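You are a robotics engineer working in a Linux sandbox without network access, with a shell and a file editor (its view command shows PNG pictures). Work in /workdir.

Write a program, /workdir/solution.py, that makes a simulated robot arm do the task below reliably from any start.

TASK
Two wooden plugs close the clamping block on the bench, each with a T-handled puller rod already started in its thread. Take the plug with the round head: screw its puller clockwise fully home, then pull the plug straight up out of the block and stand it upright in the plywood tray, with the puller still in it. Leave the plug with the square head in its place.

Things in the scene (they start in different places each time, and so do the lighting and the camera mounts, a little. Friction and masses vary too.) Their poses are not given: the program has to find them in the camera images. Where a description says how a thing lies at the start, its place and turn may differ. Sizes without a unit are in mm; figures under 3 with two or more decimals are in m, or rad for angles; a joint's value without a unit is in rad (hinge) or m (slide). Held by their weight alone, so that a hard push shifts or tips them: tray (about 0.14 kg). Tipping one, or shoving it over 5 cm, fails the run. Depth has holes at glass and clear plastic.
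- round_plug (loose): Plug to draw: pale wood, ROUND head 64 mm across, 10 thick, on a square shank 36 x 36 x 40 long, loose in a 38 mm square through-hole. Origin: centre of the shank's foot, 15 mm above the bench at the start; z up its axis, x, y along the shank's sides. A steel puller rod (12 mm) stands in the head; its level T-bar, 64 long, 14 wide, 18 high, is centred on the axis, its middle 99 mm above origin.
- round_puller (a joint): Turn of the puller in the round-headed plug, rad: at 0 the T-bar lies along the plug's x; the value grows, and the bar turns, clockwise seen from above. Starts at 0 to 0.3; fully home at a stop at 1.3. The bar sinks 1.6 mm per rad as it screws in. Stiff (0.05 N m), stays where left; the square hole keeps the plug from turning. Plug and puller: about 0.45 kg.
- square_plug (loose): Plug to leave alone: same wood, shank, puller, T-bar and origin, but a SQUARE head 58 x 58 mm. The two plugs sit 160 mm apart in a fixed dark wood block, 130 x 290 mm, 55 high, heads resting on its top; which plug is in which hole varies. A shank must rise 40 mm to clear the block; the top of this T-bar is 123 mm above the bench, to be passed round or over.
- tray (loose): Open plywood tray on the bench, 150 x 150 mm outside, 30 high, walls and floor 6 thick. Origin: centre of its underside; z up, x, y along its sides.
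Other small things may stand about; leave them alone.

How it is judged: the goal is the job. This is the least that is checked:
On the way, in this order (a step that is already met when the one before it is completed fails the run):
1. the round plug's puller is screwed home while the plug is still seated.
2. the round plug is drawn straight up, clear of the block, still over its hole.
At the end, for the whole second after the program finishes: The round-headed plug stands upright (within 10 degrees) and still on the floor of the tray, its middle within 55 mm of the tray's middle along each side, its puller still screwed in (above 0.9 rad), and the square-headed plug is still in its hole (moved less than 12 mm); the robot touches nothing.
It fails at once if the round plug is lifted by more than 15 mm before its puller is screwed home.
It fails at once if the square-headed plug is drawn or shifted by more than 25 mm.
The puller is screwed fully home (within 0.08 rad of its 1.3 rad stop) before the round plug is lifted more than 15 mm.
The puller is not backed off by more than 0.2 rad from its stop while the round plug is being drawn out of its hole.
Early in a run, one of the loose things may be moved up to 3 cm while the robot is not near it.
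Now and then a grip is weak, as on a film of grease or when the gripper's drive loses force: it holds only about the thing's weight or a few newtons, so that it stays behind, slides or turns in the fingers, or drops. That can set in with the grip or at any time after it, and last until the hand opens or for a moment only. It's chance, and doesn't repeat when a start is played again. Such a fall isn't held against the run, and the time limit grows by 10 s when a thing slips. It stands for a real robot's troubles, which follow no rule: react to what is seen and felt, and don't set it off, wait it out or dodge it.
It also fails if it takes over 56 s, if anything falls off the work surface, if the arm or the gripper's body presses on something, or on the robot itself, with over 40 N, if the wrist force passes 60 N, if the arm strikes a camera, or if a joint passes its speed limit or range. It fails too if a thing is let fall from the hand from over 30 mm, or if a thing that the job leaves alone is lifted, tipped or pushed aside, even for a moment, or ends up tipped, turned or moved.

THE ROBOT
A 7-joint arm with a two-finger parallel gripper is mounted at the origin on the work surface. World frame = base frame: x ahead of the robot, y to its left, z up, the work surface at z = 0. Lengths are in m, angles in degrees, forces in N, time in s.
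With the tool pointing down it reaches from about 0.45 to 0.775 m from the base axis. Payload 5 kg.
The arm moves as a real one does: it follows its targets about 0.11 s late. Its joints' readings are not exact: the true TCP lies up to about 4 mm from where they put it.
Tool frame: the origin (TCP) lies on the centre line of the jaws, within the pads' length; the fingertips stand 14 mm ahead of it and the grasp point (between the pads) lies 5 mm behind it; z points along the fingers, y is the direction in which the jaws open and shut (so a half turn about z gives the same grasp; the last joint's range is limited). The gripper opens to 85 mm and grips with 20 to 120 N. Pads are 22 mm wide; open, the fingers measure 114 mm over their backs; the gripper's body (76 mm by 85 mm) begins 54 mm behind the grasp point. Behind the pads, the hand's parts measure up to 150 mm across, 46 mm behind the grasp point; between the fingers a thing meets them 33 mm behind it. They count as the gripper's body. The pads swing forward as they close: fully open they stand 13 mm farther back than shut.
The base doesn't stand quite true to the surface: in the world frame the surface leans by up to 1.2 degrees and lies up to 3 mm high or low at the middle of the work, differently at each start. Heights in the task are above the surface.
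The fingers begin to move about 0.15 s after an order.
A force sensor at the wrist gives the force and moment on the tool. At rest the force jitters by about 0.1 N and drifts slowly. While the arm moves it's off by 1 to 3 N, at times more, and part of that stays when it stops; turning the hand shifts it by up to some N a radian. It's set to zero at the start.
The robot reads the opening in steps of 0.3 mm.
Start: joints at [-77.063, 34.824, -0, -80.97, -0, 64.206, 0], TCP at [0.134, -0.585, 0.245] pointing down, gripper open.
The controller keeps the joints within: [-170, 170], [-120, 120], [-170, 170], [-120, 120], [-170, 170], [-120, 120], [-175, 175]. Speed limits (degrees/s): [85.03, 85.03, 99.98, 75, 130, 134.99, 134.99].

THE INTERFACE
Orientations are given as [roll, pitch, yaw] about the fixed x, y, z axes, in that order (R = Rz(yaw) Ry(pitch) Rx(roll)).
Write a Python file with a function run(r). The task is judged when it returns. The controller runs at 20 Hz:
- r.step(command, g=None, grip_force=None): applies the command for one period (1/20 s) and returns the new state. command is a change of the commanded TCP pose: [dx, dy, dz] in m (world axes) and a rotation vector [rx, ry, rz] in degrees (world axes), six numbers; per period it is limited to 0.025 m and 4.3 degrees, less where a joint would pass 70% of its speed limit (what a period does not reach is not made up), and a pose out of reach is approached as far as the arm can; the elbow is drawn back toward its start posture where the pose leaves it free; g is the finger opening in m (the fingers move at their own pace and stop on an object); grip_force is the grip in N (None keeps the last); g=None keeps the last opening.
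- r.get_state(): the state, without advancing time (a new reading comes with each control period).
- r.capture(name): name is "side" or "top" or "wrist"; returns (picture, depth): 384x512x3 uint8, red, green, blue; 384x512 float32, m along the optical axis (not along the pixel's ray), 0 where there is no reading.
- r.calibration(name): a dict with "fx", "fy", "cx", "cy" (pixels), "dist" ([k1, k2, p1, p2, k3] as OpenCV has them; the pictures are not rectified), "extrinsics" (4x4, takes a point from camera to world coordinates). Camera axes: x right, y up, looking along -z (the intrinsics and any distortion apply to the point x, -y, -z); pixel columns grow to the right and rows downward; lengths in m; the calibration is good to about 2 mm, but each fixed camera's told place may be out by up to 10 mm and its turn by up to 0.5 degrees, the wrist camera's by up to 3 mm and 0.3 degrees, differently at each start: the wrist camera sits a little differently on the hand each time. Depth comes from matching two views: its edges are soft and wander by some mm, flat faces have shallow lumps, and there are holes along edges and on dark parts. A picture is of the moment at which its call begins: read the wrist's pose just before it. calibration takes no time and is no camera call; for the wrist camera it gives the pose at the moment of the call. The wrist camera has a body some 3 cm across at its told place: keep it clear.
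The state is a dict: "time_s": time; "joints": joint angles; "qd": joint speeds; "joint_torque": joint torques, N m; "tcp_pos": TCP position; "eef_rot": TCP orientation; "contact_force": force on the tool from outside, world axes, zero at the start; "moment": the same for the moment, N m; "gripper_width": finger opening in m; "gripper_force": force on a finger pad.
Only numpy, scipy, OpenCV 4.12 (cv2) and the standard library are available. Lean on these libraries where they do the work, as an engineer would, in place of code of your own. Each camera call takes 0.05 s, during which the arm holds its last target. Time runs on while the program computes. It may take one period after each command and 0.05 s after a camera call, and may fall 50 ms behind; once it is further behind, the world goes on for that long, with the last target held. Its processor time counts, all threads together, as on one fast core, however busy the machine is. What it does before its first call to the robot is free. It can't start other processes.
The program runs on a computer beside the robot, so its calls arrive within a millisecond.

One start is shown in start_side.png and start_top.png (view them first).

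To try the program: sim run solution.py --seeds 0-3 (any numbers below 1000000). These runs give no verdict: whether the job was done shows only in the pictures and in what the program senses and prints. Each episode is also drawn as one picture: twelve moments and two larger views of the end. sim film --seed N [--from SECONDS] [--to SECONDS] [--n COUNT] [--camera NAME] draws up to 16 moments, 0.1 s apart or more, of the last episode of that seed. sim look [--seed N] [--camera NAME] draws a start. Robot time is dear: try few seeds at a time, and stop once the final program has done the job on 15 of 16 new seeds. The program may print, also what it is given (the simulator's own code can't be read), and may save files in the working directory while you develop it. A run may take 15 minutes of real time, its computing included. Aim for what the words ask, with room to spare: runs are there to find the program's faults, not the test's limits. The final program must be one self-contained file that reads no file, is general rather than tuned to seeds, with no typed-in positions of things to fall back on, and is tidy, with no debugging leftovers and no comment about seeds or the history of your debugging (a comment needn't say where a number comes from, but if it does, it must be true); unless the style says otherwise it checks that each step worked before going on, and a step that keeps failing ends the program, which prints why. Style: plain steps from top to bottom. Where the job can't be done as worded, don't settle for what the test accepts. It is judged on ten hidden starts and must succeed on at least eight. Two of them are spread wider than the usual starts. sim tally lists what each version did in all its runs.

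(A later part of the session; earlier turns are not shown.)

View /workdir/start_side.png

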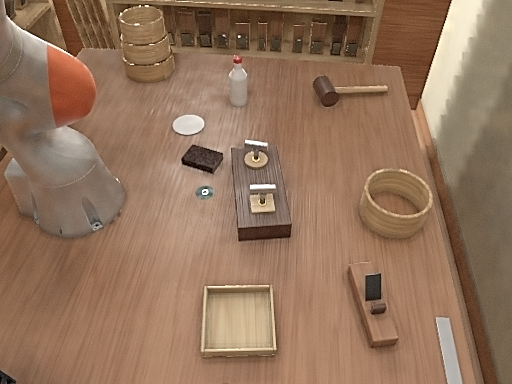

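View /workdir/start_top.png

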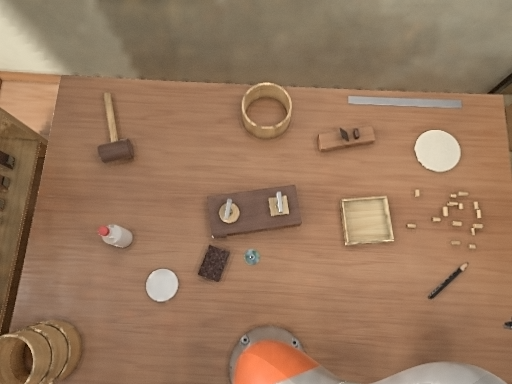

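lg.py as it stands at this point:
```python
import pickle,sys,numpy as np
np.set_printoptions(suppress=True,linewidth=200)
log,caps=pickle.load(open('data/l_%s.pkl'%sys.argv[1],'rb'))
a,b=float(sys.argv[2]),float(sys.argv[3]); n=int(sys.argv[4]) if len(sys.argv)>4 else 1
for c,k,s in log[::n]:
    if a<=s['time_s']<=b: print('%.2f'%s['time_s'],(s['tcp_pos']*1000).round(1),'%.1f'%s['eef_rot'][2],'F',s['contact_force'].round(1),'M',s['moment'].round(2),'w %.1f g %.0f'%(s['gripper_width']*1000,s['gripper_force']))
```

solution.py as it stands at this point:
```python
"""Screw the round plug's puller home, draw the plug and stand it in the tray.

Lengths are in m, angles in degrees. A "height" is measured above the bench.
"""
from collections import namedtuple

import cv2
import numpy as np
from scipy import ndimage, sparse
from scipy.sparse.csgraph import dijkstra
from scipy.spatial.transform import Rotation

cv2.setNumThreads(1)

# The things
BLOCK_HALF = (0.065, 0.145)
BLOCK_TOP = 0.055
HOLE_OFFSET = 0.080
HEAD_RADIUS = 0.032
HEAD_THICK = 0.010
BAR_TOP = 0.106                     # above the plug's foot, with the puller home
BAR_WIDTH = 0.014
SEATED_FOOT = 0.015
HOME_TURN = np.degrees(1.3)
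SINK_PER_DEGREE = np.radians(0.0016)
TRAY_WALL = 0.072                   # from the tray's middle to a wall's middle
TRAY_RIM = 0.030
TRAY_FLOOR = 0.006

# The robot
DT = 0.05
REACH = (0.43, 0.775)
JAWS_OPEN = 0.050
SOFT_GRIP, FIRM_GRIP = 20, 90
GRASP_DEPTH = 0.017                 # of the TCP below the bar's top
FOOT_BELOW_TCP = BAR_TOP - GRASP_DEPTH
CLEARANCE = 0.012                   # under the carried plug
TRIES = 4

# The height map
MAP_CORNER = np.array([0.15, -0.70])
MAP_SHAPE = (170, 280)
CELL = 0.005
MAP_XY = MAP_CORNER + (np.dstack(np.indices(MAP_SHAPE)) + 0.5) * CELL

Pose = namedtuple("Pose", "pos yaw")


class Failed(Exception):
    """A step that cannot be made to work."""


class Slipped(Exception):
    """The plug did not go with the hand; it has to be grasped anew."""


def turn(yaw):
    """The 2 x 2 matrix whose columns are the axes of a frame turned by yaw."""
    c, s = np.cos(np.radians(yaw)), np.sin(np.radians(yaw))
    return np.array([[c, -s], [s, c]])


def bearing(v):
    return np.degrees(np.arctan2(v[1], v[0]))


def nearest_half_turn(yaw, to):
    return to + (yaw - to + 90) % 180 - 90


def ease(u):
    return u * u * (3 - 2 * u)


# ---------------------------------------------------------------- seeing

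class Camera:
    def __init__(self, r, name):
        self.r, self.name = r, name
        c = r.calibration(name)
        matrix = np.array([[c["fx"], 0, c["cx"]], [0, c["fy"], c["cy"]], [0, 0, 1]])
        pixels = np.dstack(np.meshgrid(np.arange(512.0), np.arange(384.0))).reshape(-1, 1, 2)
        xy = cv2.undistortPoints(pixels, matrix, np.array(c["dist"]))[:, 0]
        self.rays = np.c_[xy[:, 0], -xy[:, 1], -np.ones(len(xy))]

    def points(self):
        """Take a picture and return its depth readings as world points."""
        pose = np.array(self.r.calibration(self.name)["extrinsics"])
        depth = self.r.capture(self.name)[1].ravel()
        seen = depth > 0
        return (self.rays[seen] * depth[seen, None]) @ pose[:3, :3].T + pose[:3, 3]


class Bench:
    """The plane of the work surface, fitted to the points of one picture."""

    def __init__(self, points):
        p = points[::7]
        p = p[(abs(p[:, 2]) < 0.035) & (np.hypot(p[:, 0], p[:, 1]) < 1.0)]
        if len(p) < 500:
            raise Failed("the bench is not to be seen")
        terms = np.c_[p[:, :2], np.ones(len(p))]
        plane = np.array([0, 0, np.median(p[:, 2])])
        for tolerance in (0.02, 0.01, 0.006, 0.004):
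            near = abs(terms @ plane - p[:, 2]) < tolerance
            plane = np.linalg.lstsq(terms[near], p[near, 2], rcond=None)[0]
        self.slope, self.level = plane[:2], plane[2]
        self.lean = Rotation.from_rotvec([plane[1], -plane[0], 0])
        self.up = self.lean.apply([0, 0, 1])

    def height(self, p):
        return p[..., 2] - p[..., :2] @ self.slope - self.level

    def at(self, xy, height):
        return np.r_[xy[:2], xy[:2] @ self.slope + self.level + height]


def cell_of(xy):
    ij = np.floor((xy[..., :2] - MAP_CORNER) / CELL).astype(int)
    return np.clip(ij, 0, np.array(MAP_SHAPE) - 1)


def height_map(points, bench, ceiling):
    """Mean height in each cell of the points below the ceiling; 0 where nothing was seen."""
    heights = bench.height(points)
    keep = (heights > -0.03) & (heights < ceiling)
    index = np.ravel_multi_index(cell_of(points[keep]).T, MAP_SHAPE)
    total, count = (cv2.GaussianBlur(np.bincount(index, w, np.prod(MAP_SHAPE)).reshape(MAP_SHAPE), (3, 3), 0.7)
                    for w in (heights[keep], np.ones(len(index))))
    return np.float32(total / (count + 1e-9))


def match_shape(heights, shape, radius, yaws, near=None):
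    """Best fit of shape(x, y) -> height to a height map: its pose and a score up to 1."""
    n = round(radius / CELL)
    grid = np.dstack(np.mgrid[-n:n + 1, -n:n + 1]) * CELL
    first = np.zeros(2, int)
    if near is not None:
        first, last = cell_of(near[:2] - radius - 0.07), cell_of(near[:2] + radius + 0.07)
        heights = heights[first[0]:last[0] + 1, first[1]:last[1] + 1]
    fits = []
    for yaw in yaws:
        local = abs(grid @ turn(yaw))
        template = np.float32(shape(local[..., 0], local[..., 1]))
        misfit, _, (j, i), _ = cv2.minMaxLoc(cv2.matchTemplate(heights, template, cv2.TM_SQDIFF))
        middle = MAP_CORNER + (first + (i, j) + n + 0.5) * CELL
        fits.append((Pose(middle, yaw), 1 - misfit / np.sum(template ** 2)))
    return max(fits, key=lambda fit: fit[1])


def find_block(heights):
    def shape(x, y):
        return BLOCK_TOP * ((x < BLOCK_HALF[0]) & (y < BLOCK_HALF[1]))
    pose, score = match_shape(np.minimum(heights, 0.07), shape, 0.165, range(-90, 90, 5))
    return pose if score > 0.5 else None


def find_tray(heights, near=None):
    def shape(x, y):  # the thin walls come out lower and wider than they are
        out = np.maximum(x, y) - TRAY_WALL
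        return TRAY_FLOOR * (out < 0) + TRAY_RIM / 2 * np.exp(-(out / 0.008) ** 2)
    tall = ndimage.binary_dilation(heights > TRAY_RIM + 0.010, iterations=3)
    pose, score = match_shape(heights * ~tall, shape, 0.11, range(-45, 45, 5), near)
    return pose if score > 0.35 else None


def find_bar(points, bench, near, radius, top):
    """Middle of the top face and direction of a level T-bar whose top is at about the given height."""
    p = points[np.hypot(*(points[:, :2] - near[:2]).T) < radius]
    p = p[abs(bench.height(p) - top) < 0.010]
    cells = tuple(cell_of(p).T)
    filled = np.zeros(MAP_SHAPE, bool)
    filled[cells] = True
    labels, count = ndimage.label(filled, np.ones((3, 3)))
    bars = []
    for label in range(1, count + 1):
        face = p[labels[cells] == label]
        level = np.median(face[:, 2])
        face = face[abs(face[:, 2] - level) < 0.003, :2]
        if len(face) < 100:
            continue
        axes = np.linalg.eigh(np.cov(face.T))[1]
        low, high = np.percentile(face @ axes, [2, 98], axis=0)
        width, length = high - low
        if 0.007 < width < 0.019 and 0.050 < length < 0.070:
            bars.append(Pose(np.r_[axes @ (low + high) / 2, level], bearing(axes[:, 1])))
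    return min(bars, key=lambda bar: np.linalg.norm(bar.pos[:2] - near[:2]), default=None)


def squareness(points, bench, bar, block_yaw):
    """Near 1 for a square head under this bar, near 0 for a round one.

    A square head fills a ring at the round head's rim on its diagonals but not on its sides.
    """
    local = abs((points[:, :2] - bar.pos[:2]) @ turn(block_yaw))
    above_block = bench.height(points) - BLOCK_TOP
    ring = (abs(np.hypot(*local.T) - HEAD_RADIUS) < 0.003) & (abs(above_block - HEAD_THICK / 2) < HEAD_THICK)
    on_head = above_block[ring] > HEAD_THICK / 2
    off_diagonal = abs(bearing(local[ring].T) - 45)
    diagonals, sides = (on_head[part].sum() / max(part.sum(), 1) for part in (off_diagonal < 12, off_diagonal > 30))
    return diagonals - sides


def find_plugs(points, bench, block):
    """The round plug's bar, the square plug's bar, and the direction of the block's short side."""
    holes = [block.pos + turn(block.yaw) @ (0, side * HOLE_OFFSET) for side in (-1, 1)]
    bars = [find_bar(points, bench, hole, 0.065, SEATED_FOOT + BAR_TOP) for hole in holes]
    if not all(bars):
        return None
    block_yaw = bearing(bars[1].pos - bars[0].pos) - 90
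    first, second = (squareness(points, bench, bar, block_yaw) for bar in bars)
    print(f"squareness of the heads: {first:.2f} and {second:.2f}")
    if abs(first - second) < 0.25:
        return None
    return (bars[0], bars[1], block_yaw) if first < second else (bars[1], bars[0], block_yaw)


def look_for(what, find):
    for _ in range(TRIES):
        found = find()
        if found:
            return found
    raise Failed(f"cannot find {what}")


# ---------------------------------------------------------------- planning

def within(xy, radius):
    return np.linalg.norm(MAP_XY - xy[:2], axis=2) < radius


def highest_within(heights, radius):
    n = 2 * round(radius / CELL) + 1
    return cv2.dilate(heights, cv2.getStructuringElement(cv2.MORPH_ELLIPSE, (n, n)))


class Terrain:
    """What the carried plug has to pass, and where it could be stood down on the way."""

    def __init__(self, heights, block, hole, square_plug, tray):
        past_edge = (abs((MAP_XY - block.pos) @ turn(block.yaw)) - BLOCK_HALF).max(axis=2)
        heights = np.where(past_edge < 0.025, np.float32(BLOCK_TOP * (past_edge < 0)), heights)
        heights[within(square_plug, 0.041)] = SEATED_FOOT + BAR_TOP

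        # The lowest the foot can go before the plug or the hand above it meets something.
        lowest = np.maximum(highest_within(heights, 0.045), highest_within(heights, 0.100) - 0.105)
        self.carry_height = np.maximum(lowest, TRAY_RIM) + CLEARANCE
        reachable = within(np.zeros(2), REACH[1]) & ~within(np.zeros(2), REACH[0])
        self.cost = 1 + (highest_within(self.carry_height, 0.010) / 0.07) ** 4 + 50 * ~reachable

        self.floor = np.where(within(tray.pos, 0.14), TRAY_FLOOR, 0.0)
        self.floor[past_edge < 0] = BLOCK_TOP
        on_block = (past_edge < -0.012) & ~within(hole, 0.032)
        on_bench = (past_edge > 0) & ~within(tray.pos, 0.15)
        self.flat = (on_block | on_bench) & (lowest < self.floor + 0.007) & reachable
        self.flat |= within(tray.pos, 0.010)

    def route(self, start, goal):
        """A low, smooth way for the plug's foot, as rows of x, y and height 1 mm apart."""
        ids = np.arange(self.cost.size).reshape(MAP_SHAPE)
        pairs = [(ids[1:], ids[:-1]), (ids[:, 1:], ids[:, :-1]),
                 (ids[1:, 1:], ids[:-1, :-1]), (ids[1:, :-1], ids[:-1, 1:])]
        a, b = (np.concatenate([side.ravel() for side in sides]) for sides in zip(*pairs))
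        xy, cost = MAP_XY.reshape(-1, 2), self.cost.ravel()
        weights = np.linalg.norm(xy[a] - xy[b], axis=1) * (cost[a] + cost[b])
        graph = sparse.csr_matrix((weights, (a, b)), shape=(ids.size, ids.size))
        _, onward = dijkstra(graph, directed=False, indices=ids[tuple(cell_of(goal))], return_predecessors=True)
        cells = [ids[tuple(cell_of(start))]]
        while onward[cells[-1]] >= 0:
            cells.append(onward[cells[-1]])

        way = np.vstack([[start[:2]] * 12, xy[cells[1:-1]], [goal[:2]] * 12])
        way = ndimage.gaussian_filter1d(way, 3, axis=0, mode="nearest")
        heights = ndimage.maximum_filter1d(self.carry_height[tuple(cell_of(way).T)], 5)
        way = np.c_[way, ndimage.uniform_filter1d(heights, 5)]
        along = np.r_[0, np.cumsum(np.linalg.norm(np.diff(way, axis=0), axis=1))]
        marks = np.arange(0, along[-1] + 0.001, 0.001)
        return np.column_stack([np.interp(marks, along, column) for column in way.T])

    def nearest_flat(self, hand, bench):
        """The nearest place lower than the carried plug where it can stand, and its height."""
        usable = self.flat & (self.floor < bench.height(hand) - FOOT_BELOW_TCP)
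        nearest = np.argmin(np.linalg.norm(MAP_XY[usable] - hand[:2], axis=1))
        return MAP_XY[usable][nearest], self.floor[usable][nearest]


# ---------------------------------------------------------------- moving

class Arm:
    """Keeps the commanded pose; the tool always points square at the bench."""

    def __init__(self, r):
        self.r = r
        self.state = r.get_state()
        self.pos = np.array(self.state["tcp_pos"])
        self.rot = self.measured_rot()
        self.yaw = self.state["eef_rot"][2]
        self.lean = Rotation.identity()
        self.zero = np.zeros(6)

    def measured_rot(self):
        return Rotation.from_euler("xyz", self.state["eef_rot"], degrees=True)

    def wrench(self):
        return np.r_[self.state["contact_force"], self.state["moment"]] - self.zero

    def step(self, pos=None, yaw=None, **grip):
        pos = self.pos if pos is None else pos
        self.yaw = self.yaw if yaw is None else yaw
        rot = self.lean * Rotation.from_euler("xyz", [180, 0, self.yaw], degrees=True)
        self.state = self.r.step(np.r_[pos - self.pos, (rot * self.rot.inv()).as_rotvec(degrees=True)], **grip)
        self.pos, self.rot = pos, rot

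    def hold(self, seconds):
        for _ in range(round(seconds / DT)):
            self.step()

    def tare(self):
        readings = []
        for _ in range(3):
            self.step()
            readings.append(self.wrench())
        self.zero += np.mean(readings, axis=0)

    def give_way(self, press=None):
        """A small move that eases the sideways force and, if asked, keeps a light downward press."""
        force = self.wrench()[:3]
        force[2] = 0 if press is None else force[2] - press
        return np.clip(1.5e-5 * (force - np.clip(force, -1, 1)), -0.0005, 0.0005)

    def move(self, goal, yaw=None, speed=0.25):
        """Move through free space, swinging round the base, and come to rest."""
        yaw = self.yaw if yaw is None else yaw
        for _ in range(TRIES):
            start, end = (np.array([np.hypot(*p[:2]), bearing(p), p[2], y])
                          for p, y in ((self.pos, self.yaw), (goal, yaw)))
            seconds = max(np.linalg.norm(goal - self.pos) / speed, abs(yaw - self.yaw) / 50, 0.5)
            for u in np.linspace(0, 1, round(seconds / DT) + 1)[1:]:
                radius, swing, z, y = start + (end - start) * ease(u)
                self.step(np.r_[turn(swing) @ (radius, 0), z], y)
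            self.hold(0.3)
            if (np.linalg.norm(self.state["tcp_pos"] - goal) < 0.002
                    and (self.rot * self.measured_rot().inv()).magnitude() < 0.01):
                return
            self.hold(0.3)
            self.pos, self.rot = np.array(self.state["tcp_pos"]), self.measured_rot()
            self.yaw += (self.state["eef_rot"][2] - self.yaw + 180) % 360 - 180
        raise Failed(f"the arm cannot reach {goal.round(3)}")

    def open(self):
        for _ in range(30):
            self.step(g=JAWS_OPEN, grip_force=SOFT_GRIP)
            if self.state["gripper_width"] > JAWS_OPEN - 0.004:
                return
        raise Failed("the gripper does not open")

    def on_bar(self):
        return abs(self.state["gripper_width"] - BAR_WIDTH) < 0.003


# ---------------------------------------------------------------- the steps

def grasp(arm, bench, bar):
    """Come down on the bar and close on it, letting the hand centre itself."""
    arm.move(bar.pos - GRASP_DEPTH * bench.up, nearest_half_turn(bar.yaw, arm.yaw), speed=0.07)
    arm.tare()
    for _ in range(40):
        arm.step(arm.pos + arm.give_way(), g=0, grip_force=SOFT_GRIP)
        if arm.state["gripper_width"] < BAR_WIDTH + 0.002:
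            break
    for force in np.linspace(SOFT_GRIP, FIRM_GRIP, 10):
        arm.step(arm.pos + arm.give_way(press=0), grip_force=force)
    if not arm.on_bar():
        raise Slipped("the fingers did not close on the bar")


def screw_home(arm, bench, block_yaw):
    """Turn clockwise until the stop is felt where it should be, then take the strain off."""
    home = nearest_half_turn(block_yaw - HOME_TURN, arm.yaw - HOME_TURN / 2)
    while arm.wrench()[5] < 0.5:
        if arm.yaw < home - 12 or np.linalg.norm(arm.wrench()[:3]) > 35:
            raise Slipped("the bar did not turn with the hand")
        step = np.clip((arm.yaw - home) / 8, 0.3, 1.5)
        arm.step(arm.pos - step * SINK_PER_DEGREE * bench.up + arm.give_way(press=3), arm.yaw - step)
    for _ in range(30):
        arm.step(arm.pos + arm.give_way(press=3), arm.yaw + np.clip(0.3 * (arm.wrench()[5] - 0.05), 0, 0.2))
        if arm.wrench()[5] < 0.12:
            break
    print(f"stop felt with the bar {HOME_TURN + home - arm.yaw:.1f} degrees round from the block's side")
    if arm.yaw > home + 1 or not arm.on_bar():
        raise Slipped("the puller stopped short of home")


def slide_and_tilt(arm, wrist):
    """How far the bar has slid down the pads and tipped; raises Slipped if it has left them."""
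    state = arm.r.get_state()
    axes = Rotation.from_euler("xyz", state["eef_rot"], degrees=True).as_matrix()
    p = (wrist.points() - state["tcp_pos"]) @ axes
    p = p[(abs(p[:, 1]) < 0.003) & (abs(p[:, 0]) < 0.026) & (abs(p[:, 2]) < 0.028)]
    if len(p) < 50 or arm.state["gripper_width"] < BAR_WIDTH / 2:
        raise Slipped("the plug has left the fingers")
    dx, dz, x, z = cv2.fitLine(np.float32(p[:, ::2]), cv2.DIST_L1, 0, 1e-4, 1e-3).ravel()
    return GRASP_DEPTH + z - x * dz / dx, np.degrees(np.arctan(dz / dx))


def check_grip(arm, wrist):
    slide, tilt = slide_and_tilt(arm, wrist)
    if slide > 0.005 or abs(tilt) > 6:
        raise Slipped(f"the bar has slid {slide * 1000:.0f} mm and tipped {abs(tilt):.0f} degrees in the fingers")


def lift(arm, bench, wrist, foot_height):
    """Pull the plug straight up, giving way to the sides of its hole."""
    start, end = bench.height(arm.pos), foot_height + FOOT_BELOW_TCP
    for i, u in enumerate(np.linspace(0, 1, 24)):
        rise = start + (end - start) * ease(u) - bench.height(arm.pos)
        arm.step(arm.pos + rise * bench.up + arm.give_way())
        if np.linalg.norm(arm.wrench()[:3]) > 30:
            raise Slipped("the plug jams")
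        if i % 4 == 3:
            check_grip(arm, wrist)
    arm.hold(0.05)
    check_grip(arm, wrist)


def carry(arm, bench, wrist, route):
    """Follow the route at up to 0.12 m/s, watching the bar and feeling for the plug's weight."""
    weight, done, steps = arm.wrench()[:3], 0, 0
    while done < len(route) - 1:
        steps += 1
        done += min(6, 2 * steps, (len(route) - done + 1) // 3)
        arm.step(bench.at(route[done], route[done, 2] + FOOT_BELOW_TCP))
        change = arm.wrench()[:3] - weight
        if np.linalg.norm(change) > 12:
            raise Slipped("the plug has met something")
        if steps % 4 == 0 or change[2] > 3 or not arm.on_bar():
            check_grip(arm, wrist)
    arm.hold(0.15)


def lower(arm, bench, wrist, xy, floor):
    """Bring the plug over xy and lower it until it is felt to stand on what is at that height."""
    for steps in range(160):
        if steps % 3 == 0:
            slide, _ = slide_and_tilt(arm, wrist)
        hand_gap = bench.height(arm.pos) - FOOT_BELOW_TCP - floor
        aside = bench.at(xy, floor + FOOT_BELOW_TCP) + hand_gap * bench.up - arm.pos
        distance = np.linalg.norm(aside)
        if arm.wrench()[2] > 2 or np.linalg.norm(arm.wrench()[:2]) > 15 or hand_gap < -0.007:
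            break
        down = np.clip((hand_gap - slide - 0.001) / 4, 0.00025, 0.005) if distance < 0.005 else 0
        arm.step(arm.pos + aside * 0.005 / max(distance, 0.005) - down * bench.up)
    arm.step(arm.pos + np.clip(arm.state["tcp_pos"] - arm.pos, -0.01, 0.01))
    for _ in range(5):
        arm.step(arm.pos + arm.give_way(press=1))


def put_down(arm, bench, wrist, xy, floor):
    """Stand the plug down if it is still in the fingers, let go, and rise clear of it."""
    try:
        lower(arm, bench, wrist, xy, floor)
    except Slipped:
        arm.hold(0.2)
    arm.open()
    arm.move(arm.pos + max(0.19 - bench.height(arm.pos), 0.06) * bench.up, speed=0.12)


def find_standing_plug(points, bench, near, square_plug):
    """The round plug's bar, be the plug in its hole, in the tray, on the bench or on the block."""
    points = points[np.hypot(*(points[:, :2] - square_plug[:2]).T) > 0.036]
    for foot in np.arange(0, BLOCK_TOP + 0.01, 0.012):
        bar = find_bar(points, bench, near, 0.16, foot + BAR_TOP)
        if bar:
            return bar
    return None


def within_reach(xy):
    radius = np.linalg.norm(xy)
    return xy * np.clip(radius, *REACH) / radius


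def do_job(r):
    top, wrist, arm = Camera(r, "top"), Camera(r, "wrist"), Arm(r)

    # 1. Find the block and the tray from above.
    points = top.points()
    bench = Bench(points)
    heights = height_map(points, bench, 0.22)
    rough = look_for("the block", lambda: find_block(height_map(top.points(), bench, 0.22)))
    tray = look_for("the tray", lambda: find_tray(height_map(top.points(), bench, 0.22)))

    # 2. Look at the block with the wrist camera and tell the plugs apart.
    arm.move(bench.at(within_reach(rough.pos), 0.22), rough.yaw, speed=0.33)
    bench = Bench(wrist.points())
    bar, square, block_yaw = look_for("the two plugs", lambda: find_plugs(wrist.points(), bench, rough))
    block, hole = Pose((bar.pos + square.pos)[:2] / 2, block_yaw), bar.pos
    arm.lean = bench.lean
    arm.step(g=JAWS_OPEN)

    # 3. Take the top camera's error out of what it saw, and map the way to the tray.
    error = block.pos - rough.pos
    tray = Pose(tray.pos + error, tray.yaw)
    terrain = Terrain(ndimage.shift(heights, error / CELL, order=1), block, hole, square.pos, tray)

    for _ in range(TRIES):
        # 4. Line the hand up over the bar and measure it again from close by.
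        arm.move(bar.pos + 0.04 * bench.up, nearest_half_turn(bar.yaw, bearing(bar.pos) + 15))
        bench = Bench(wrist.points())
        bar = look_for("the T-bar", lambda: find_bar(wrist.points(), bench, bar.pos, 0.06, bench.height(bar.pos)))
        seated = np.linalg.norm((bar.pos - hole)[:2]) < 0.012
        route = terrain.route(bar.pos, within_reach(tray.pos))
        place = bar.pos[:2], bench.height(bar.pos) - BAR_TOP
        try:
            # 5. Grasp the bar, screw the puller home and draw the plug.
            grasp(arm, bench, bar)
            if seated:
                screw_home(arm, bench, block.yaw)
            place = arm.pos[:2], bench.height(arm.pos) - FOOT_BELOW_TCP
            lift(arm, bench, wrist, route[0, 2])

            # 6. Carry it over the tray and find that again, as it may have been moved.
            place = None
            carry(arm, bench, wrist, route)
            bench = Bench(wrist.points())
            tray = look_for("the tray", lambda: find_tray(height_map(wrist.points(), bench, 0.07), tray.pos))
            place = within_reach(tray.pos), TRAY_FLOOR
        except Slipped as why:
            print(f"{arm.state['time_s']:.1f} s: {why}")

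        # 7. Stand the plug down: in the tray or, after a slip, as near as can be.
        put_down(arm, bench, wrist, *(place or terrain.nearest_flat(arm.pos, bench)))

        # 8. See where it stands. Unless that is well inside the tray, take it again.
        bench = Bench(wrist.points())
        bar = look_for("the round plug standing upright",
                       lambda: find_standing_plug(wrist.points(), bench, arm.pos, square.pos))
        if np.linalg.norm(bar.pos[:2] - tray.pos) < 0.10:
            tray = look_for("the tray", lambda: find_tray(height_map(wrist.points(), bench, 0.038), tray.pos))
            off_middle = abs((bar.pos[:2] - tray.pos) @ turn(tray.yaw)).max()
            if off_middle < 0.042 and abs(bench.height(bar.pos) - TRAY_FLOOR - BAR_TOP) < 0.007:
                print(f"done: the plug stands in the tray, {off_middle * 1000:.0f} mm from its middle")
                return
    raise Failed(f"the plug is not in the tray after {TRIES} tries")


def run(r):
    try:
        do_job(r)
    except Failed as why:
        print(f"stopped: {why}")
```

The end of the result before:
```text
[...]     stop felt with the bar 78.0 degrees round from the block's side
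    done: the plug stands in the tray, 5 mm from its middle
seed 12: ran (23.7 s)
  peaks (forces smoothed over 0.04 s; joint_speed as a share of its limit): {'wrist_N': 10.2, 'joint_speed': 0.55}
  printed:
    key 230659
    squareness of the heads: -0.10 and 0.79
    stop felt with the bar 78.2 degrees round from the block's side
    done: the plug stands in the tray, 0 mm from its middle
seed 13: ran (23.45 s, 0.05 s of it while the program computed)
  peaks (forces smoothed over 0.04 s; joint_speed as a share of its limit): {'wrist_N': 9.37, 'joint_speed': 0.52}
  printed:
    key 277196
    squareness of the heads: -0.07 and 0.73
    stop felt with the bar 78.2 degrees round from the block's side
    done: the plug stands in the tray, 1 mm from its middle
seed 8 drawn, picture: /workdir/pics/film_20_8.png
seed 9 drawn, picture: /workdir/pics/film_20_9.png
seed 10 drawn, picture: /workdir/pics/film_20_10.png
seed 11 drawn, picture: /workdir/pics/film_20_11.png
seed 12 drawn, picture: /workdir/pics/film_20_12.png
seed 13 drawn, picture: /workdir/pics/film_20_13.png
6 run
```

```bash
cd /workdir; cat > fault.txt <<'E'

_PLAN=@@
_step=_R.step
def _fstep(s,c,**k):
    if not hasattr(s,'ph'):
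        s.ph=0; s.d=0; s.n=0; s.plan=_PLAN[int(abs(s.r.calibration('top')['extrinsics'][0][3])*1e6)]
    if s.ph==0 and k.get('grip_force')==FIRM_GRIP: s.ph=1
    elif s.ph==1:
        s.d+=np.linalg.norm(c[:3])
        if s.d>s.plan[0]: s.ph=2; print('FAULT at',s.r.get_state()['time_s'],s.plan)
    if s.ph==2:
        s.n+=1
        if (k.get('g') or 0)>0.03: s.ph=3
        elif s.n>s.plan[1]: s.ph=3; k=dict(g=0,grip_force=FIRM_GRIP)
        else: k=dict(g=s.plan[2],grip_force=20)
    return _step(s,c,**k)
_R.step=_fstep
E
mk(){ cat solution.py wrap.txt > test.py; sed "s/@@/$1/" fault.txt >> test.py; }
mk "{269095:(0.0003,999,0.0142),258028:(0.035,999,0.0142),282498:(0.095,999,0.0142),224239:(0.33,999,0.0142)}"; sim run test.py --seeds 8-11
```

```text
seed 8: ran (36.58 s, 0.12 s of it while the program computed)
  peaks (forces smoothed over 0.04 s; joint_speed as a share of its limit): {'wrist_N': 11.25, 'joint_speed': 0.51}
  printed:
    key 269095
    squareness of the heads: 0.83 and -0.04
    FAULT at 7.575 (0.0003, 999, 0.0142)
    stop felt with the bar 78.8 degrees round from the block's side
    13.8 s: the bar has slid 8 mm and tipped 0 degrees in the fingers
    stop felt with the bar 78.9 degrees round from the block's side
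    done: the plug stands in the tray, 3 mm from its middle
seed 9: ran (34.2 s)
  peaks (forces smoothed over 0.04 s; joint_speed as a share of its limit): {'wrist_N': 7.86, 'joint_speed': 0.52}
  printed:
    key 258028
    squareness of the heads: 0.80 and -0.00
    stop felt with the bar 77.8 degrees round from the block's side
    FAULT at 12.1 (0.035, 999, 0.0142)
    12.4 s: the bar has slid 43 mm and tipped 0 degrees in the fingers
    stop felt with the bar 77.8 degrees round from the block's side
    done: the plug stands in the tray, 1 mm from its middle
seed 10: ran (37.05 s)
  peaks (forces smoothed over 0.04 s; joint_speed as a share of its limit): {'wrist_N': 8.34, 'joint_speed': 0.51}
  printed:
    key 282498
    squareness of the heads: -0.07 and 0.70
    stop felt with the bar 78.2 degrees round from the block's side
    FAULT at 13.2 (0.095, 999, 0.0142)
    13.5 s: the bar has slid 12 mm and tipped 1 degrees in the fingers
    done: the plug stands in the tray, 5 mm from its middle
seed 11: ran (33.1 s)
  peaks (forces smoothed over 0.04 s; joint_speed as a share of its limit): {'wrist_N': 8.64, 'joint_speed': 0.49}
  printed:
    key 224239
    squareness of the heads: 0.80 and -0.06
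    stop felt with the bar 78.2 degrees round from the block's side
    FAULT at 15.6 (0.33, 999, 0.0142)
    15.9 s: the bar has slid 39 mm and tipped 5 degrees in the fingers
    done: the plug stands in the tray, 5 mm from its middle
seed 8 drawn, picture: /workdir/pics/film_24_8.png
seed 9 drawn, picture: /workdir/pics/film_24_9.png
seed 10 drawn, picture: /workdir/pics/film_24_10.png
seed 11 drawn, picture: /workdir/pics/film_24_11.png
4 run
```

View /workdir/pics/film_24_11.png

```bash
cd /workdir; python3 lg.py 224239 15.5 18.5; python3 lg.py 258028 12 16 2; sim film --seed 11 --from 15.5 --to 18.5 --n 16
```

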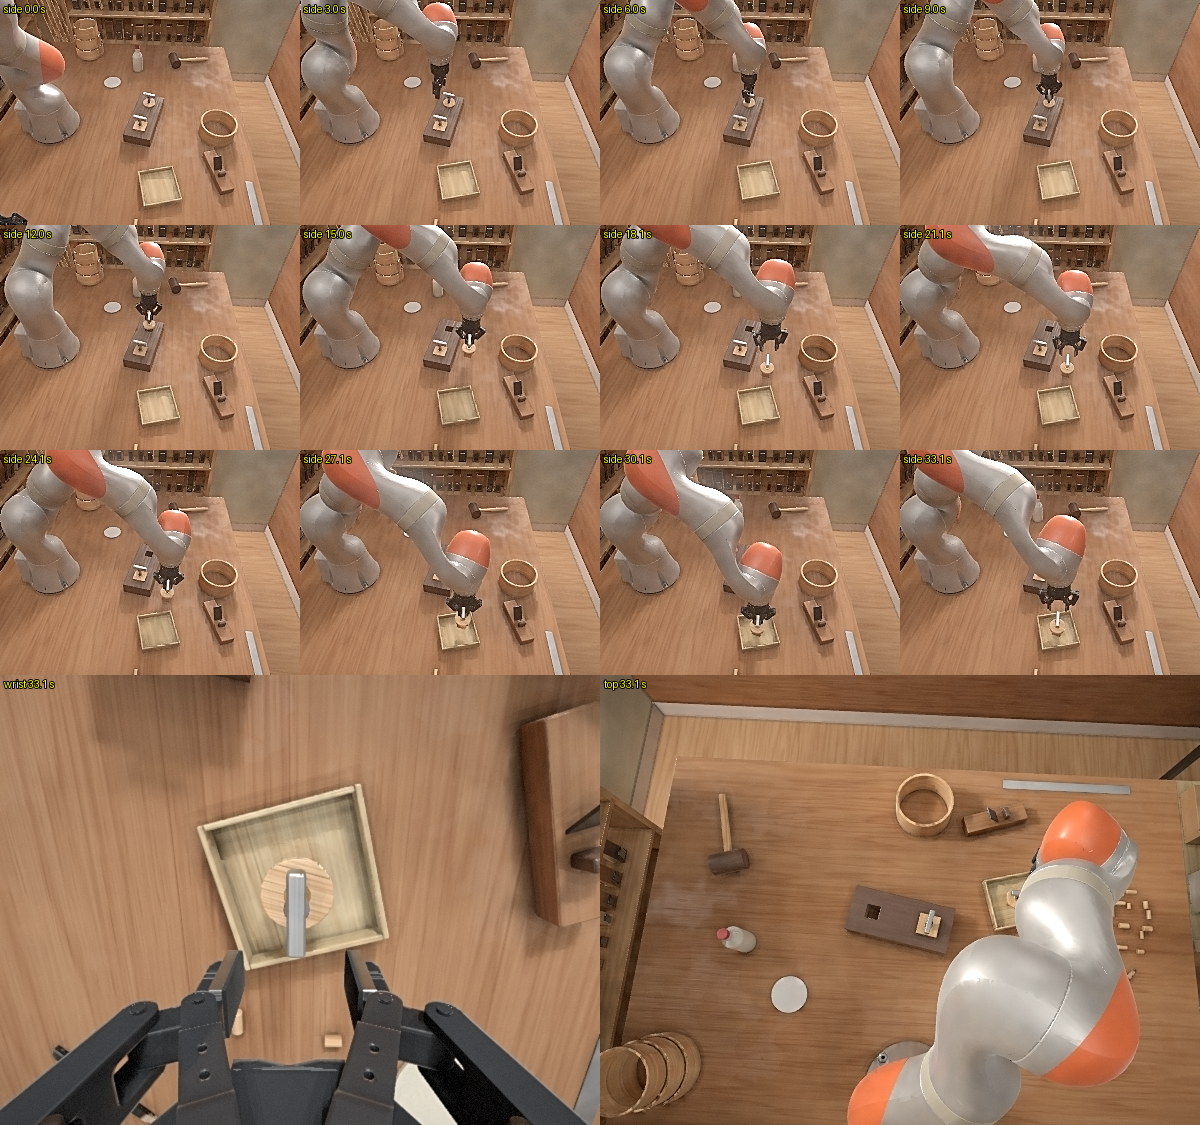

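```text
15.55 [566.5 -79.8 130.1] -89.2 F [ 0.1 -0.2 -5.4] M [-0.04 -0.   -0.  ] w 12.9 g 88
15.60 [566.2 -83.3 130.1] -89.2 F [ 0.3  2.3 -4.7] M [ 0.18 -0.03  0.  ] w 12.9 g 88
15.65 [565.7 -88.2 130.2] -89.2 F [ 0.9  1.5 -4.5] M [ 0.08 -0.01  0.  ] w 12.9 g 88
15.70 [565.  -93.9 130.3] -89.2 F [ 0.   0.3 -4.7] M [ 0.03 -0.   -0.  ] w 12.9 g 88
15.80 [ 563.8 -103.7  130.4] -89.2 F [-0.2 -0.2  0.7] M [ 0.01  0.02 -0.01] w 14.1 g 0
15.90 [ 563.3 -110.   130.6] -89.2 F [-0.6  0.3  0. ] M [ 0.04  0.   -0.  ] w 14.1 g 0
16.05 [ 562.8 -117.   130.7] -89.2 F [-0.2 -0.1  1. ] M [0.07 0.01 0.  ] w 14.1 g 0
16.10 [ 562.8 -117.3  130.7] -89.2 F [-0.3  0.3  0.9] M [ 0.04  0.05 -0.  ] w 14.1 g 0
16.15 [ 562.8 -117.4  130.7] -89.2 F [-0.4  0.2  1. ] M [ 0.04  0.05 -0.  ] w 14.1 g 0
16.20 [ 562.8 -117.4  130.7] -89.2 F [-0.3  0.2  0.9] M [ 0.05  0.05 -0.  ] w 14.1 g 0
16.25 [ 562.8 -117.4  130.7] -89.2 F [-0.3  0.3  0.8] M [0.05 0.05 0.01] w 14.1 g 0
16.30 [ 562.8 -117.4  130.7] -89.2 F [-0.3  0.1  0.8] M [ 0.04  0.04 -0.01] w 14.1 g 0
16.35 [ 562.8 -117.4  130.7] -89.2 F [-0.3  0.3  1. ] M [0.04 0.05 0.  ] w 14.1 g 0
16.40 [ 562.8 -117.4  130.7] -89.2 F [-0.1  0.   0.3] M [ 0.01 -0.02 -0.01] w 20.1 g 0
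16.45 [ 562.8 -117.4  130.7] -89.2 F [-0.2  0.1  0. ] M [ 0.01  0.01 -0.  ] w 27.6 g 0
16.50 [ 562.8 -117.4  130.7] -89.2 F [-0.2 -0.   0.2] M [0.01 0.01 0.  ] w 35.0 g 0
16.55 [ 562.8 -117.4  130.7] -89.2 F [-0.1  0.   0.2] M [ 0.01  0.   -0.  ] w 42.5 g 0
16.60 [ 562.8 -117.4  130.7] -89.2 F [-0.2  0.   0.2] M [ 0.01  0.   -0.  ] w 49.1 g 0
16.65 [ 562.8 -117.4  130.8] -89.2 F [-0.2  0.1 -0.7] M [ 0.01  0.01 -0.  ] w 49.9 g 0
16.70 [ 562.7 -117.4  131.4] -89.2 F [-0.4  0.2 -1.3] M [ 0.01 -0.    0.  ] w 49.9 g 0
16.75 [ 562.6 -117.3  133.8] -89.2 F [-0.8  0.  -2. ] M [ 0.01  0.01 -0.01] w 49.9 g 0
16.80 [ 562.5 -117.2  138.3] -89.2 F [-0.5 -0.3 -2.1] M [ 0.01  0.   -0.  ] w 49.9 g 0
16.85 [ 562.6 -117.2  144.8] -89.2 F [-0.1  0.2 -0.8] M [ 0.01  0.   -0.  ] w 49.9 g 0
16.90 [ 562.5 -117.1  152.7] -89.2 F [ 0.4  0.6 -0.3] M [ 0.01  0.   -0.  ] w 49.9 g 0
16.95 [ 562.6 -117.   161.2] -89.2 F [-0.5  0.5 -0.2] M [0.01 0.01 0.  ] w 49.9 g 0
17.00 [ 562.6 -116.9  169.7] -89.2 F [ 0.2 -0.   0.2] M [ 0.01 -0.   -0.  ] w 49.9 g 0
17.05 [ 562.6 -116.8  177.5] -89.2 F [-0.5 -0.4  1.3] M [0.01 0.   0.  ] w 49.9 g 0
17.10 [ 562.6 -116.8  183.8] -89.2 F [-0.5 -0.4  1.9] M [ 0.02  0.   -0.  ] w 49.9 g 0
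17.15 [ 562.6 -116.7  187.8] -89.2 F [ 0.2 -0.2  2.1] M [ 0.01  0.   -0.  ] w 49.9 g 0
17.20 [ 562.6 -116.7  189.8] -89.2 F [-0.4 -0.4  1. ] M [ 0.01  0.   -0.  ] w 49.9 g 0
17.25 [ 562.5 -116.7  190.5] -89.2 F [-0.2 -0.2  0.3] M [ 0.02  0.01 -0.  ] w 49.9 g 0
17.30 [ 562.5 -116.7  190.6] -89.2 F [-0.3 -0.1  0.1] M [ 0.01  0.   -0.  ] w 49.9 g 0
17.35 [ 562.4 -116.7  190.7] -89.2 F [-0.3 -0.1  0. ] M [0.01 0.   0.  ] w 49.9 g 0
17.40 [ 562.4 -116.7  190.7] -89.2 F [-0.3 -0.1 -0. ] M [ 0.02  0.01 -0.  ] w 49.9 g 0
17.55 [ 562.3 -116.7  190.7] -89.2 F [-0.1 -0.   0.1] M [0.02 0.01 0.  ] w 49.9 g 0
17.60 [ 562.4 -116.7  190.7] -89.1 F [-0.1 -0.  -0.1] M [ 0.01  0.   -0.  ] w 49.9 g 0
17.65 [ 562.4 -116.7  190.6] -88.9 F [-0.1 -0.1 -0. ] M [ 0.02  0.01 -0.  ] w 49.9 g 0
17.70 [ 562.4 -116.6  190.6] -88.6 F [-0.  -0.4  0.2] M [ 0.01  0.01 -0.01] w 49.9 g 0
17.75 [ 562.4 -116.6  190.4] -88.1 F [ 0.1 -0.3  0.5] M [ 0.01  0.01 -0.01] w 49.9 g 0
17.80 [ 562.4 -116.5  190.2] -87.4 F [ 0.2 -0.1  0.7] M [ 0.01  0.   -0.  ] w 49.9 g 0
17.85 [ 562.4 -116.5  190. ] -86.5 F [-0.3 -0.3  0.3] M [ 0.01  0.01 -0.  ] w 49.9 g 0
17.90 [ 562.4 -116.4  189.8] -85.5 F [-0.3 -0.3  1. ] M [ 0.01  0.   -0.  ] w 49.9 g 0
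17.95 [ 562.4 -116.4  189.4] -84.2 F [-0.5  0.1  0.5] M [ 0.01  0.01 -0.  ] w 49.9 g 0
18.00 [ 562.4 -116.3  189.1] -82.8 F [-0.3 -0.5 -0.1] M [ 0.01 -0.   -0.01] w 49.9 g 0
18.05 [ 562.4 -116.2  188.7] -81.3 F [-0.3 -0.3  0.2] M [ 0.01  0.   -0.  ] w 49.9 g 0
18.10 [ 562.4 -116.1  188.2] -79.6 F [-0.7 -0.4  0.1] M [0.01 0.   0.  ] w 49.9 g 0
18.15 [ 562.4 -115.9  187.7] -77.7 F [-0.6 -0.8  0.1] M [ 0.01  0.01 -0.  ] w 49.9 g 0
18.20 [ 562.4 -115.9  187.2] -75.7 F [-0.4  0.  -0.4] M [ 0.02  0.01 -0.  ] w 49.9 g 0
18.25 [ 562.4 -115.7  186.7] -73.6 F [ 0.2  0.5 -0.4] M [0.01 0.01 0.  ] w 49.9 g 0
18.30 [ 562.4 -115.6  186.1] -71.3 F [-0.4 -0.5 -0.2] M [ 0.02  0.01 -0.  ] w 49.9 g 0
18.35 [ 562.4 -115.5  185.5] -68.9 F [ 0.3 -0.3  0.2] M [0.01 0.   0.  ] w 49.9 g 0
18.40 [ 562.4 -115.3  184.8] -66.4 F [ 0.1 -0.4  0.1] M [ 0.01  0.01 -0.  ] w 49.9 g 0
18.45 [ 562.4 -115.1  184.1] -63.7 F [-0.5  0.  -1.3] M [ 0.02  0.01 -0.  ] w 49.9 g 0
18.50 [ 562.4 -115.   183.4] -61.0 F [ 0.5 -0.2 -0.2] M [0.01 0.01 0.  ] w 49.9 g 0
12.05 [680.6 127.9 123.5] -94.5 F [-1.1 -0.4 -6.3] M [0.13 0.23 0.09] w 12.6 g 88
12.15 [680.6 127.9 128.3] -94.5 F [-0.8  0.5 -7.1] M [0.12 0.02 0.07] w 12.6 g 88
12.30 [680.8 128.  136.8] -94.5 F [ 0.1 -0.4  0. ] M [ 0.01 -0.01  0.  ] w 14.1 g 0
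12.40 [680.9 128.  141.2] -94.5 F [-0.3 -0.  -0.2] M [ 0.01 -0.01 -0.  ] w 14.1 g 0
12.60 [681.1 128.1 148.1] -94.5 F [-0.1 -0.4  0.2] M [ 0.01 -0.02 -0.01] w 14.1 g 0
12.70 [681.1 128.1 147.7] -94.5 F [-0.1 -0.5 -0.2] M [ 0.01 -0.01 -0.01] w 14.1 g 0
12.85 [681.  128.1 147.1] -94.5 F [-0.2 -0.5 -0.2] M [ 0.02 -0.02  0.  ] w 14.1 g 0
12.95 [681.  128.1 147.1] -94.5 F [-0.2 -0.4 -0.1] M [ 0.02 -0.01 -0.  ] w 14.1 g 0
13.05 [681.  128.1 147.1] -94.5 F [-0.3 -0.5 -0.1] M [ 0.01 -0.02 -0.01] w 14.1 g 0
13.15 [681.  128.1 147.1] -94.5 F [-0.3 -0.5 -0. ] M [ 0.01 -0.01 -0.01] w 20.1 g 0
13.25 [681.  128.1 147.1] -94.5 F [-0.3 -0.6 -0.1] M [ 0.02 -0.02  0.  ] w 35.0 g 0
13.35 [681.  128.1 147.1] -94.5 F [-0.2 -0.5 -0. ] M [ 0.02 -0.02 -0.01] w 49.1 g 0
13.45 [680.9 128.2 147.8] -94.5 F [-0.2 -0.4 -1.8] M [ 0.01 -0.01 -0.  ] w 49.9 g 0
13.55 [680.9 128.2 154.6] -94.5 F [-0.3  0.1 -1.7] M [ 0.01 -0.01 -0.  ] w 49.9 g 0
13.65 [681.1 128.4 169.1] -94.5 F [ 0.3 -0.6 -0.7] M [ 0.01 -0.01 -0.  ] w 49.9 g 0
13.75 [681.4 128.6 186.1] -94.5 F [0.1 0.2 0.1] M [ 0.01 -0.01 -0.01] w 49.9 g 0
13.85 [681.7 128.8 200.2] -94.5 F [ 0.1 -0.3  1.7] M [ 0.02 -0.01 -0.01] w 49.9 g 0
13.95 [681.7 128.9 206.3] -94.5 F [-0.2 -0.4  1.2] M [ 0.01 -0.02 -0.  ] w 49.9 g 0
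14.05 [681.6 128.9 207.1] -94.5 F [-0.2 -0.4 -0. ] M [ 0.01 -0.01 -0.  ] w 49.9 g 0
14.15 [681.5 128.9 207.1] -94.5 F [-0.2 -0.5 -0.2] M [ 0.01 -0.01 -0.  ] w 49.9 g 0
14.35 [681.6 128.8 207.1] -94.5 F [-0.1 -0.4 -0.2] M [ 0.02 -0.01 -0.01] w 49.9 g 0
14.45 [681.5 128.9 206.9] -94.0 F [-0.1 -0.5  0.1] M [ 0.01 -0.01 -0.01] w 49.9 g 0
14.55 [681.5 128.9 206.6] -92.8 F [ 0.3 -0.2  0. ] M [ 0.01 -0.02 -0.  ] w 49.9 g 0
14.65 [681.5 128.8 206.1] -90.8 F [-0.1 -0.5  0.2] M [ 0.01 -0.01 -0.01] w 49.9 g 0
14.75 [681.5 128.9 205.3] -88.2 F [-0.1 -0.5 -0.1] M [ 0.02 -0.02 -0.01] w 49.9 g 0
14.85 [681.5 128.8 204.5] -84.9 F [ 0.2 -0.5  0.7] M [ 0.01 -0.02 -0.  ] w 49.9 g 0
14.95 [681.4 128.9 203.4] -81.0 F [ 0.4 -0.  -0.1] M [ 0.01 -0.   -0.  ] w 49.9 g 0
15.05 [681.4 128.8 202.1] -76.6 F [ 0.3  0.8 -0.1] M [ 0.01 -0.01  0.01] w 49.9 g 0
15.15 [681.3 128.9 200.7] -71.6 F [ 0.6 -0.   0.6] M [ 0.02 -0.01 -0.  ] w 49.9 g 0
15.25 [681.3 128.8 199.2] -66.2 F [ 0.1 -0.  -0.3] M [ 0.01 -0.01  0.  ] w 49.9 g 0
15.35 [681.2 128.8 197.6] -60.4 F [-0.3  0.2 -0.8] M [ 0.01 -0.01 -0.  ] w 49.9 g 0
15.45 [681.2 128.7 195.9] -54.2 F [-0.1  0.2 -1. ] M [ 0.01 -0.01 -0.  ] w 49.9 g 0
15.55 [681.1 128.8 194.1] -47.7 F [-0.3  0.8 -0.3] M [ 0.   -0.01 -0.  ] w 49.9 g 0
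15.65 [681.1 128.8 192.2] -40.9 F [-0.4  0.6  0.5] M [ 0.01 -0.02 -0.  ] w 49.9 g 0
15.75 [681.  128.8 190.3] -33.9 F [-0.5  0.7  0.6] M [ 0.01 -0.02  0.  ] w 49.9 g 0
15.85 [680.9 128.8 188.3] -26.7 F [-0.4  0.5  0.7] M [ 0.   -0.02  0.  ] w 49.9 g 0
15.95 [680.9 128.8 186.3] -19.3 F [-0.3  0.9  0.3] M [ 0.01 -0.02 -0.01] w 49.9 g 0
picture: /workdir/pics/part_0_11.png
```

```bash
cd /workdir; python3 - <<'E'
s=open('solution.py').read()
def rep(a,b):
    global s
    assert s.count(a)==1,a
    s=s.replace(a,b)
rep("REACH = (0.43, 0.775)","REACH = (0.43, 0.76)")
rep("SINK_PER_DEGREE =","SHANK_PLAY = 3.0                    # the shank can turn this far each way in its hole\nSINK_PER_DEGREE =")
rep('''        heights = np.where(past_edge < 0.025, np.float32(BLOCK_TOP * (past_edge < 0)), heights)
''','''        heights = highest_within(heights * (past_edge > 0.025), 0.015)  # the other things, with room to spare
        heights[past_edge < 0] = BLOCK_TOP
''')
rep("def screw_home(arm, bench, block_yaw):","def screw_home(arm, bench, home):")
rep('"""Turn clockwise until the stop is felt where it should be, then take the strain off."""','"""Turn clockwise until the stop is felt at the yaw of home, then take the strain off."""')
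rep("    home = nearest_half_turn(block_yaw - HOME_TURN, arm.yaw - HOME_TURN / 2)\n","")
rep("if arm.yaw < home - 12 or np","if arm.yaw < home - 12 or not arm.on_bar() or np")
rep("(abs(p[:, 2]) < 0.028)]","(p[:, 2] > -0.028) & (p[:, 2] < 0.013)]")
rep('''def lift(arm, bench, wrist, foot_height):
    """Pull the plug straight up, giving way to the sides of its hole."""
    start, end = bench.height(arm.pos), foot_height + FOOT_BELOW_TCP
''','''def lift(arm, bench, wrist, foot_height, unwedge):
    """Pull the plug straight up, giving way to its hole and turning the shank's corners off the sides."""
    start, end, yaw = bench.height(arm.pos), foot_height + FOOT_BELOW_TCP, arm.yaw
''')
rep("rise * bench.up + arm.give_way())","rise * bench.up + arm.give_way(), yaw + unwedge * ease(u))")
rep('''        if arm.wrench()[2] > 2 or np.linalg.norm(arm.wrench()[:2]) > 15 or hand_gap < -0.007:
''','''        force = arm.wrench()[:3]
        standing = force[2] > 2 or (slide > 0.008 and force[2] > -1.5)
        if standing or np.linalg.norm(force[:2]) > 15 or hand_gap < -0.007:
''')
rep("    arm.step(arm.pos + np.clip(arm.state[\"tcp_pos\"] - arm.pos, -0.01, 0.01))\n","    overshoot = np.clip(arm.state[\"tcp_pos\"][2] - arm.pos[2], 0, 0.01)\n    arm.step(arm.pos + overshoot * bench.up)\n")
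rep('''    except Slipped:
        arm.hold(0.2)''','''    except Slipped as why:
        print(f"while putting down: {why}")
        arm.hold(0.2)''')
rep('''    arm.lean = bench.lean
''','''    home = nearest_half_turn(block_yaw - HOME_TURN, bearing(hole) - WRIST_BIAS)
    arm.lean = bench.lean
''')
rep("JAWS_OPEN = 0.050\n","WRIST_BIAS = 55                     # the last joint is to end within a quarter turn of this\nJAWS_OPEN = 0.050\n")
rep('''        arm.move(bar.pos + 0.04 * bench.up, nearest_half_turn(bar.yaw, bearing(bar.pos) + 15))
''','''        seated = np.linalg.norm((bar.pos - hole)[:2]) < 0.012 and bar.pos[2] < hole[2] + 0.012
        handy_yaw = home + HOME_TURN / 2 if seated else bearing(bar.pos) - WRIST_BIAS
        arm.move(bar.pos + 0.04 * bench.up, nearest_half_turn(bar.yaw, handy_yaw))
''')
rep("        seated = np.linalg.norm((bar.pos - hole)[:2]) < 0.012\n","")
rep("lift(arm, bench, wrist, route[0, 2])","lift(arm, bench, wrist, route[0, 2], SHANK_PLAY if seated else 0)")
open('solution.py','w').write(s)
E
mk(){ cat solution.py wrap.txt > test.py; sed "s/@@/$1/" fault.txt >> test.py; }
python3 - <<'E'
import pickle,numpy as np
for k in (282498,230659,277196):
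    log,_=pickle.load(open('/workdir/data/l_%d.pkl'%k,'rb')); d=None;o=[]
    for c,kk,s in log:
        if d is None and kk.get('grip_force')==90:d=0
        elif d is not None:
            d+=np.linalg.norm(c[:3])
            if np.linalg.norm(c[:2])>.0009:o.append((round(s['time_s'],2),round(float(d),3)))
    print(k,o[:2],o[-8:])
E
```

```text
282498 [(12.85, 0.057), (12.9, 0.061)] [(31.45, 0.586), (31.5, 0.588), (31.55, 0.589), (32.0, 0.595), (32.05, 0.6), (32.1, 0.605), (32.2, 0.61), (32.25, 0.615)]
230659 [(13.25, 0.063), (13.3, 0.067)] [(17.8, 0.493), (17.85, 0.495), (17.9, 0.496), (18.0, 0.497), (18.5, 0.503), (18.55, 0.508), (18.6, 0.513), (18.7, 0.52)]
277196 [(13.35, 0.056), (13.4, 0.06)] [(17.85, 0.484), (17.9, 0.487), (17.95, 0.489), (18.0, 0.49), (18.45, 0.495), (18.5, 0.5), (18.55, 0.505), (18.65, 0.51)]
```

```bash
cd /workdir; mk(){ cat solution.py wrap.txt > test.py; sed "s/@@/$1/" fault.txt >> test.py; }
mk "{282498:(0.056,999,0.0142),230659:(0.142,999,0.0142),277196:(0.40,999,0.0142)}"; sim run test.py --seeds 10,12,13
```

```text
seed 10: stopped at 10.54 s: the force at the wrist passed 60 N (10.54 s, 0.05 s of it while the program computed)
  peaks (forces smoothed over 0.04 s; joint_speed as a share of its limit): {'wrist_N': 76.0, 'joint_speed': 0.51}
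  printed:
    key 282498
    squareness of the heads: -0.02 and 0.72
    7.2 s: the bar did not turn with the hand
    FAULT at 8.45 (0.056, 999, 0.0142)
seed 12: ran (26.8 s)
  peaks (forces smoothed over 0.04 s; joint_speed as a share of its limit): {'wrist_N': 29.3, 'joint_speed': 0.55}
  printed:
    key 230659
    squareness of the heads: -0.10 and 0.79
    8.6 s: the bar did not turn with the hand
    FAULT at 11.55 (0.142, 999, 0.0142)
    13.1 s: the bar did not turn with the hand
    18.6 s: the bar did not turn with the hand
    23.5 s: the bar did not turn with the hand
    stopped: the plug is not in the tray after 4 tries
seed 13: stopped at 21.52 s: the force at the wrist passed 60 N (21.52 s)
  peaks (forces smoothed over 0.04 s; joint_speed as a share of its limit): {'wrist_N': 68.64, 'joint_speed': 0.52}
  printed:
    key 277196
    squareness of the heads: -0.09 and 0.69
    8.2 s: the bar did not turn with the hand
    13.1 s: the bar did not turn with the hand
    18.1 s: the bar did not turn with the hand
    FAULT at 19.4 (0.4, 999, 0.0142)
seed 10 drawn, picture: /workdir/pics/film_27_10.png
seed 12 drawn, picture: /workdir/pics/film_27_12.png
seed 13 drawn, picture: /workdir/pics/film_27_13.png
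3 run
```

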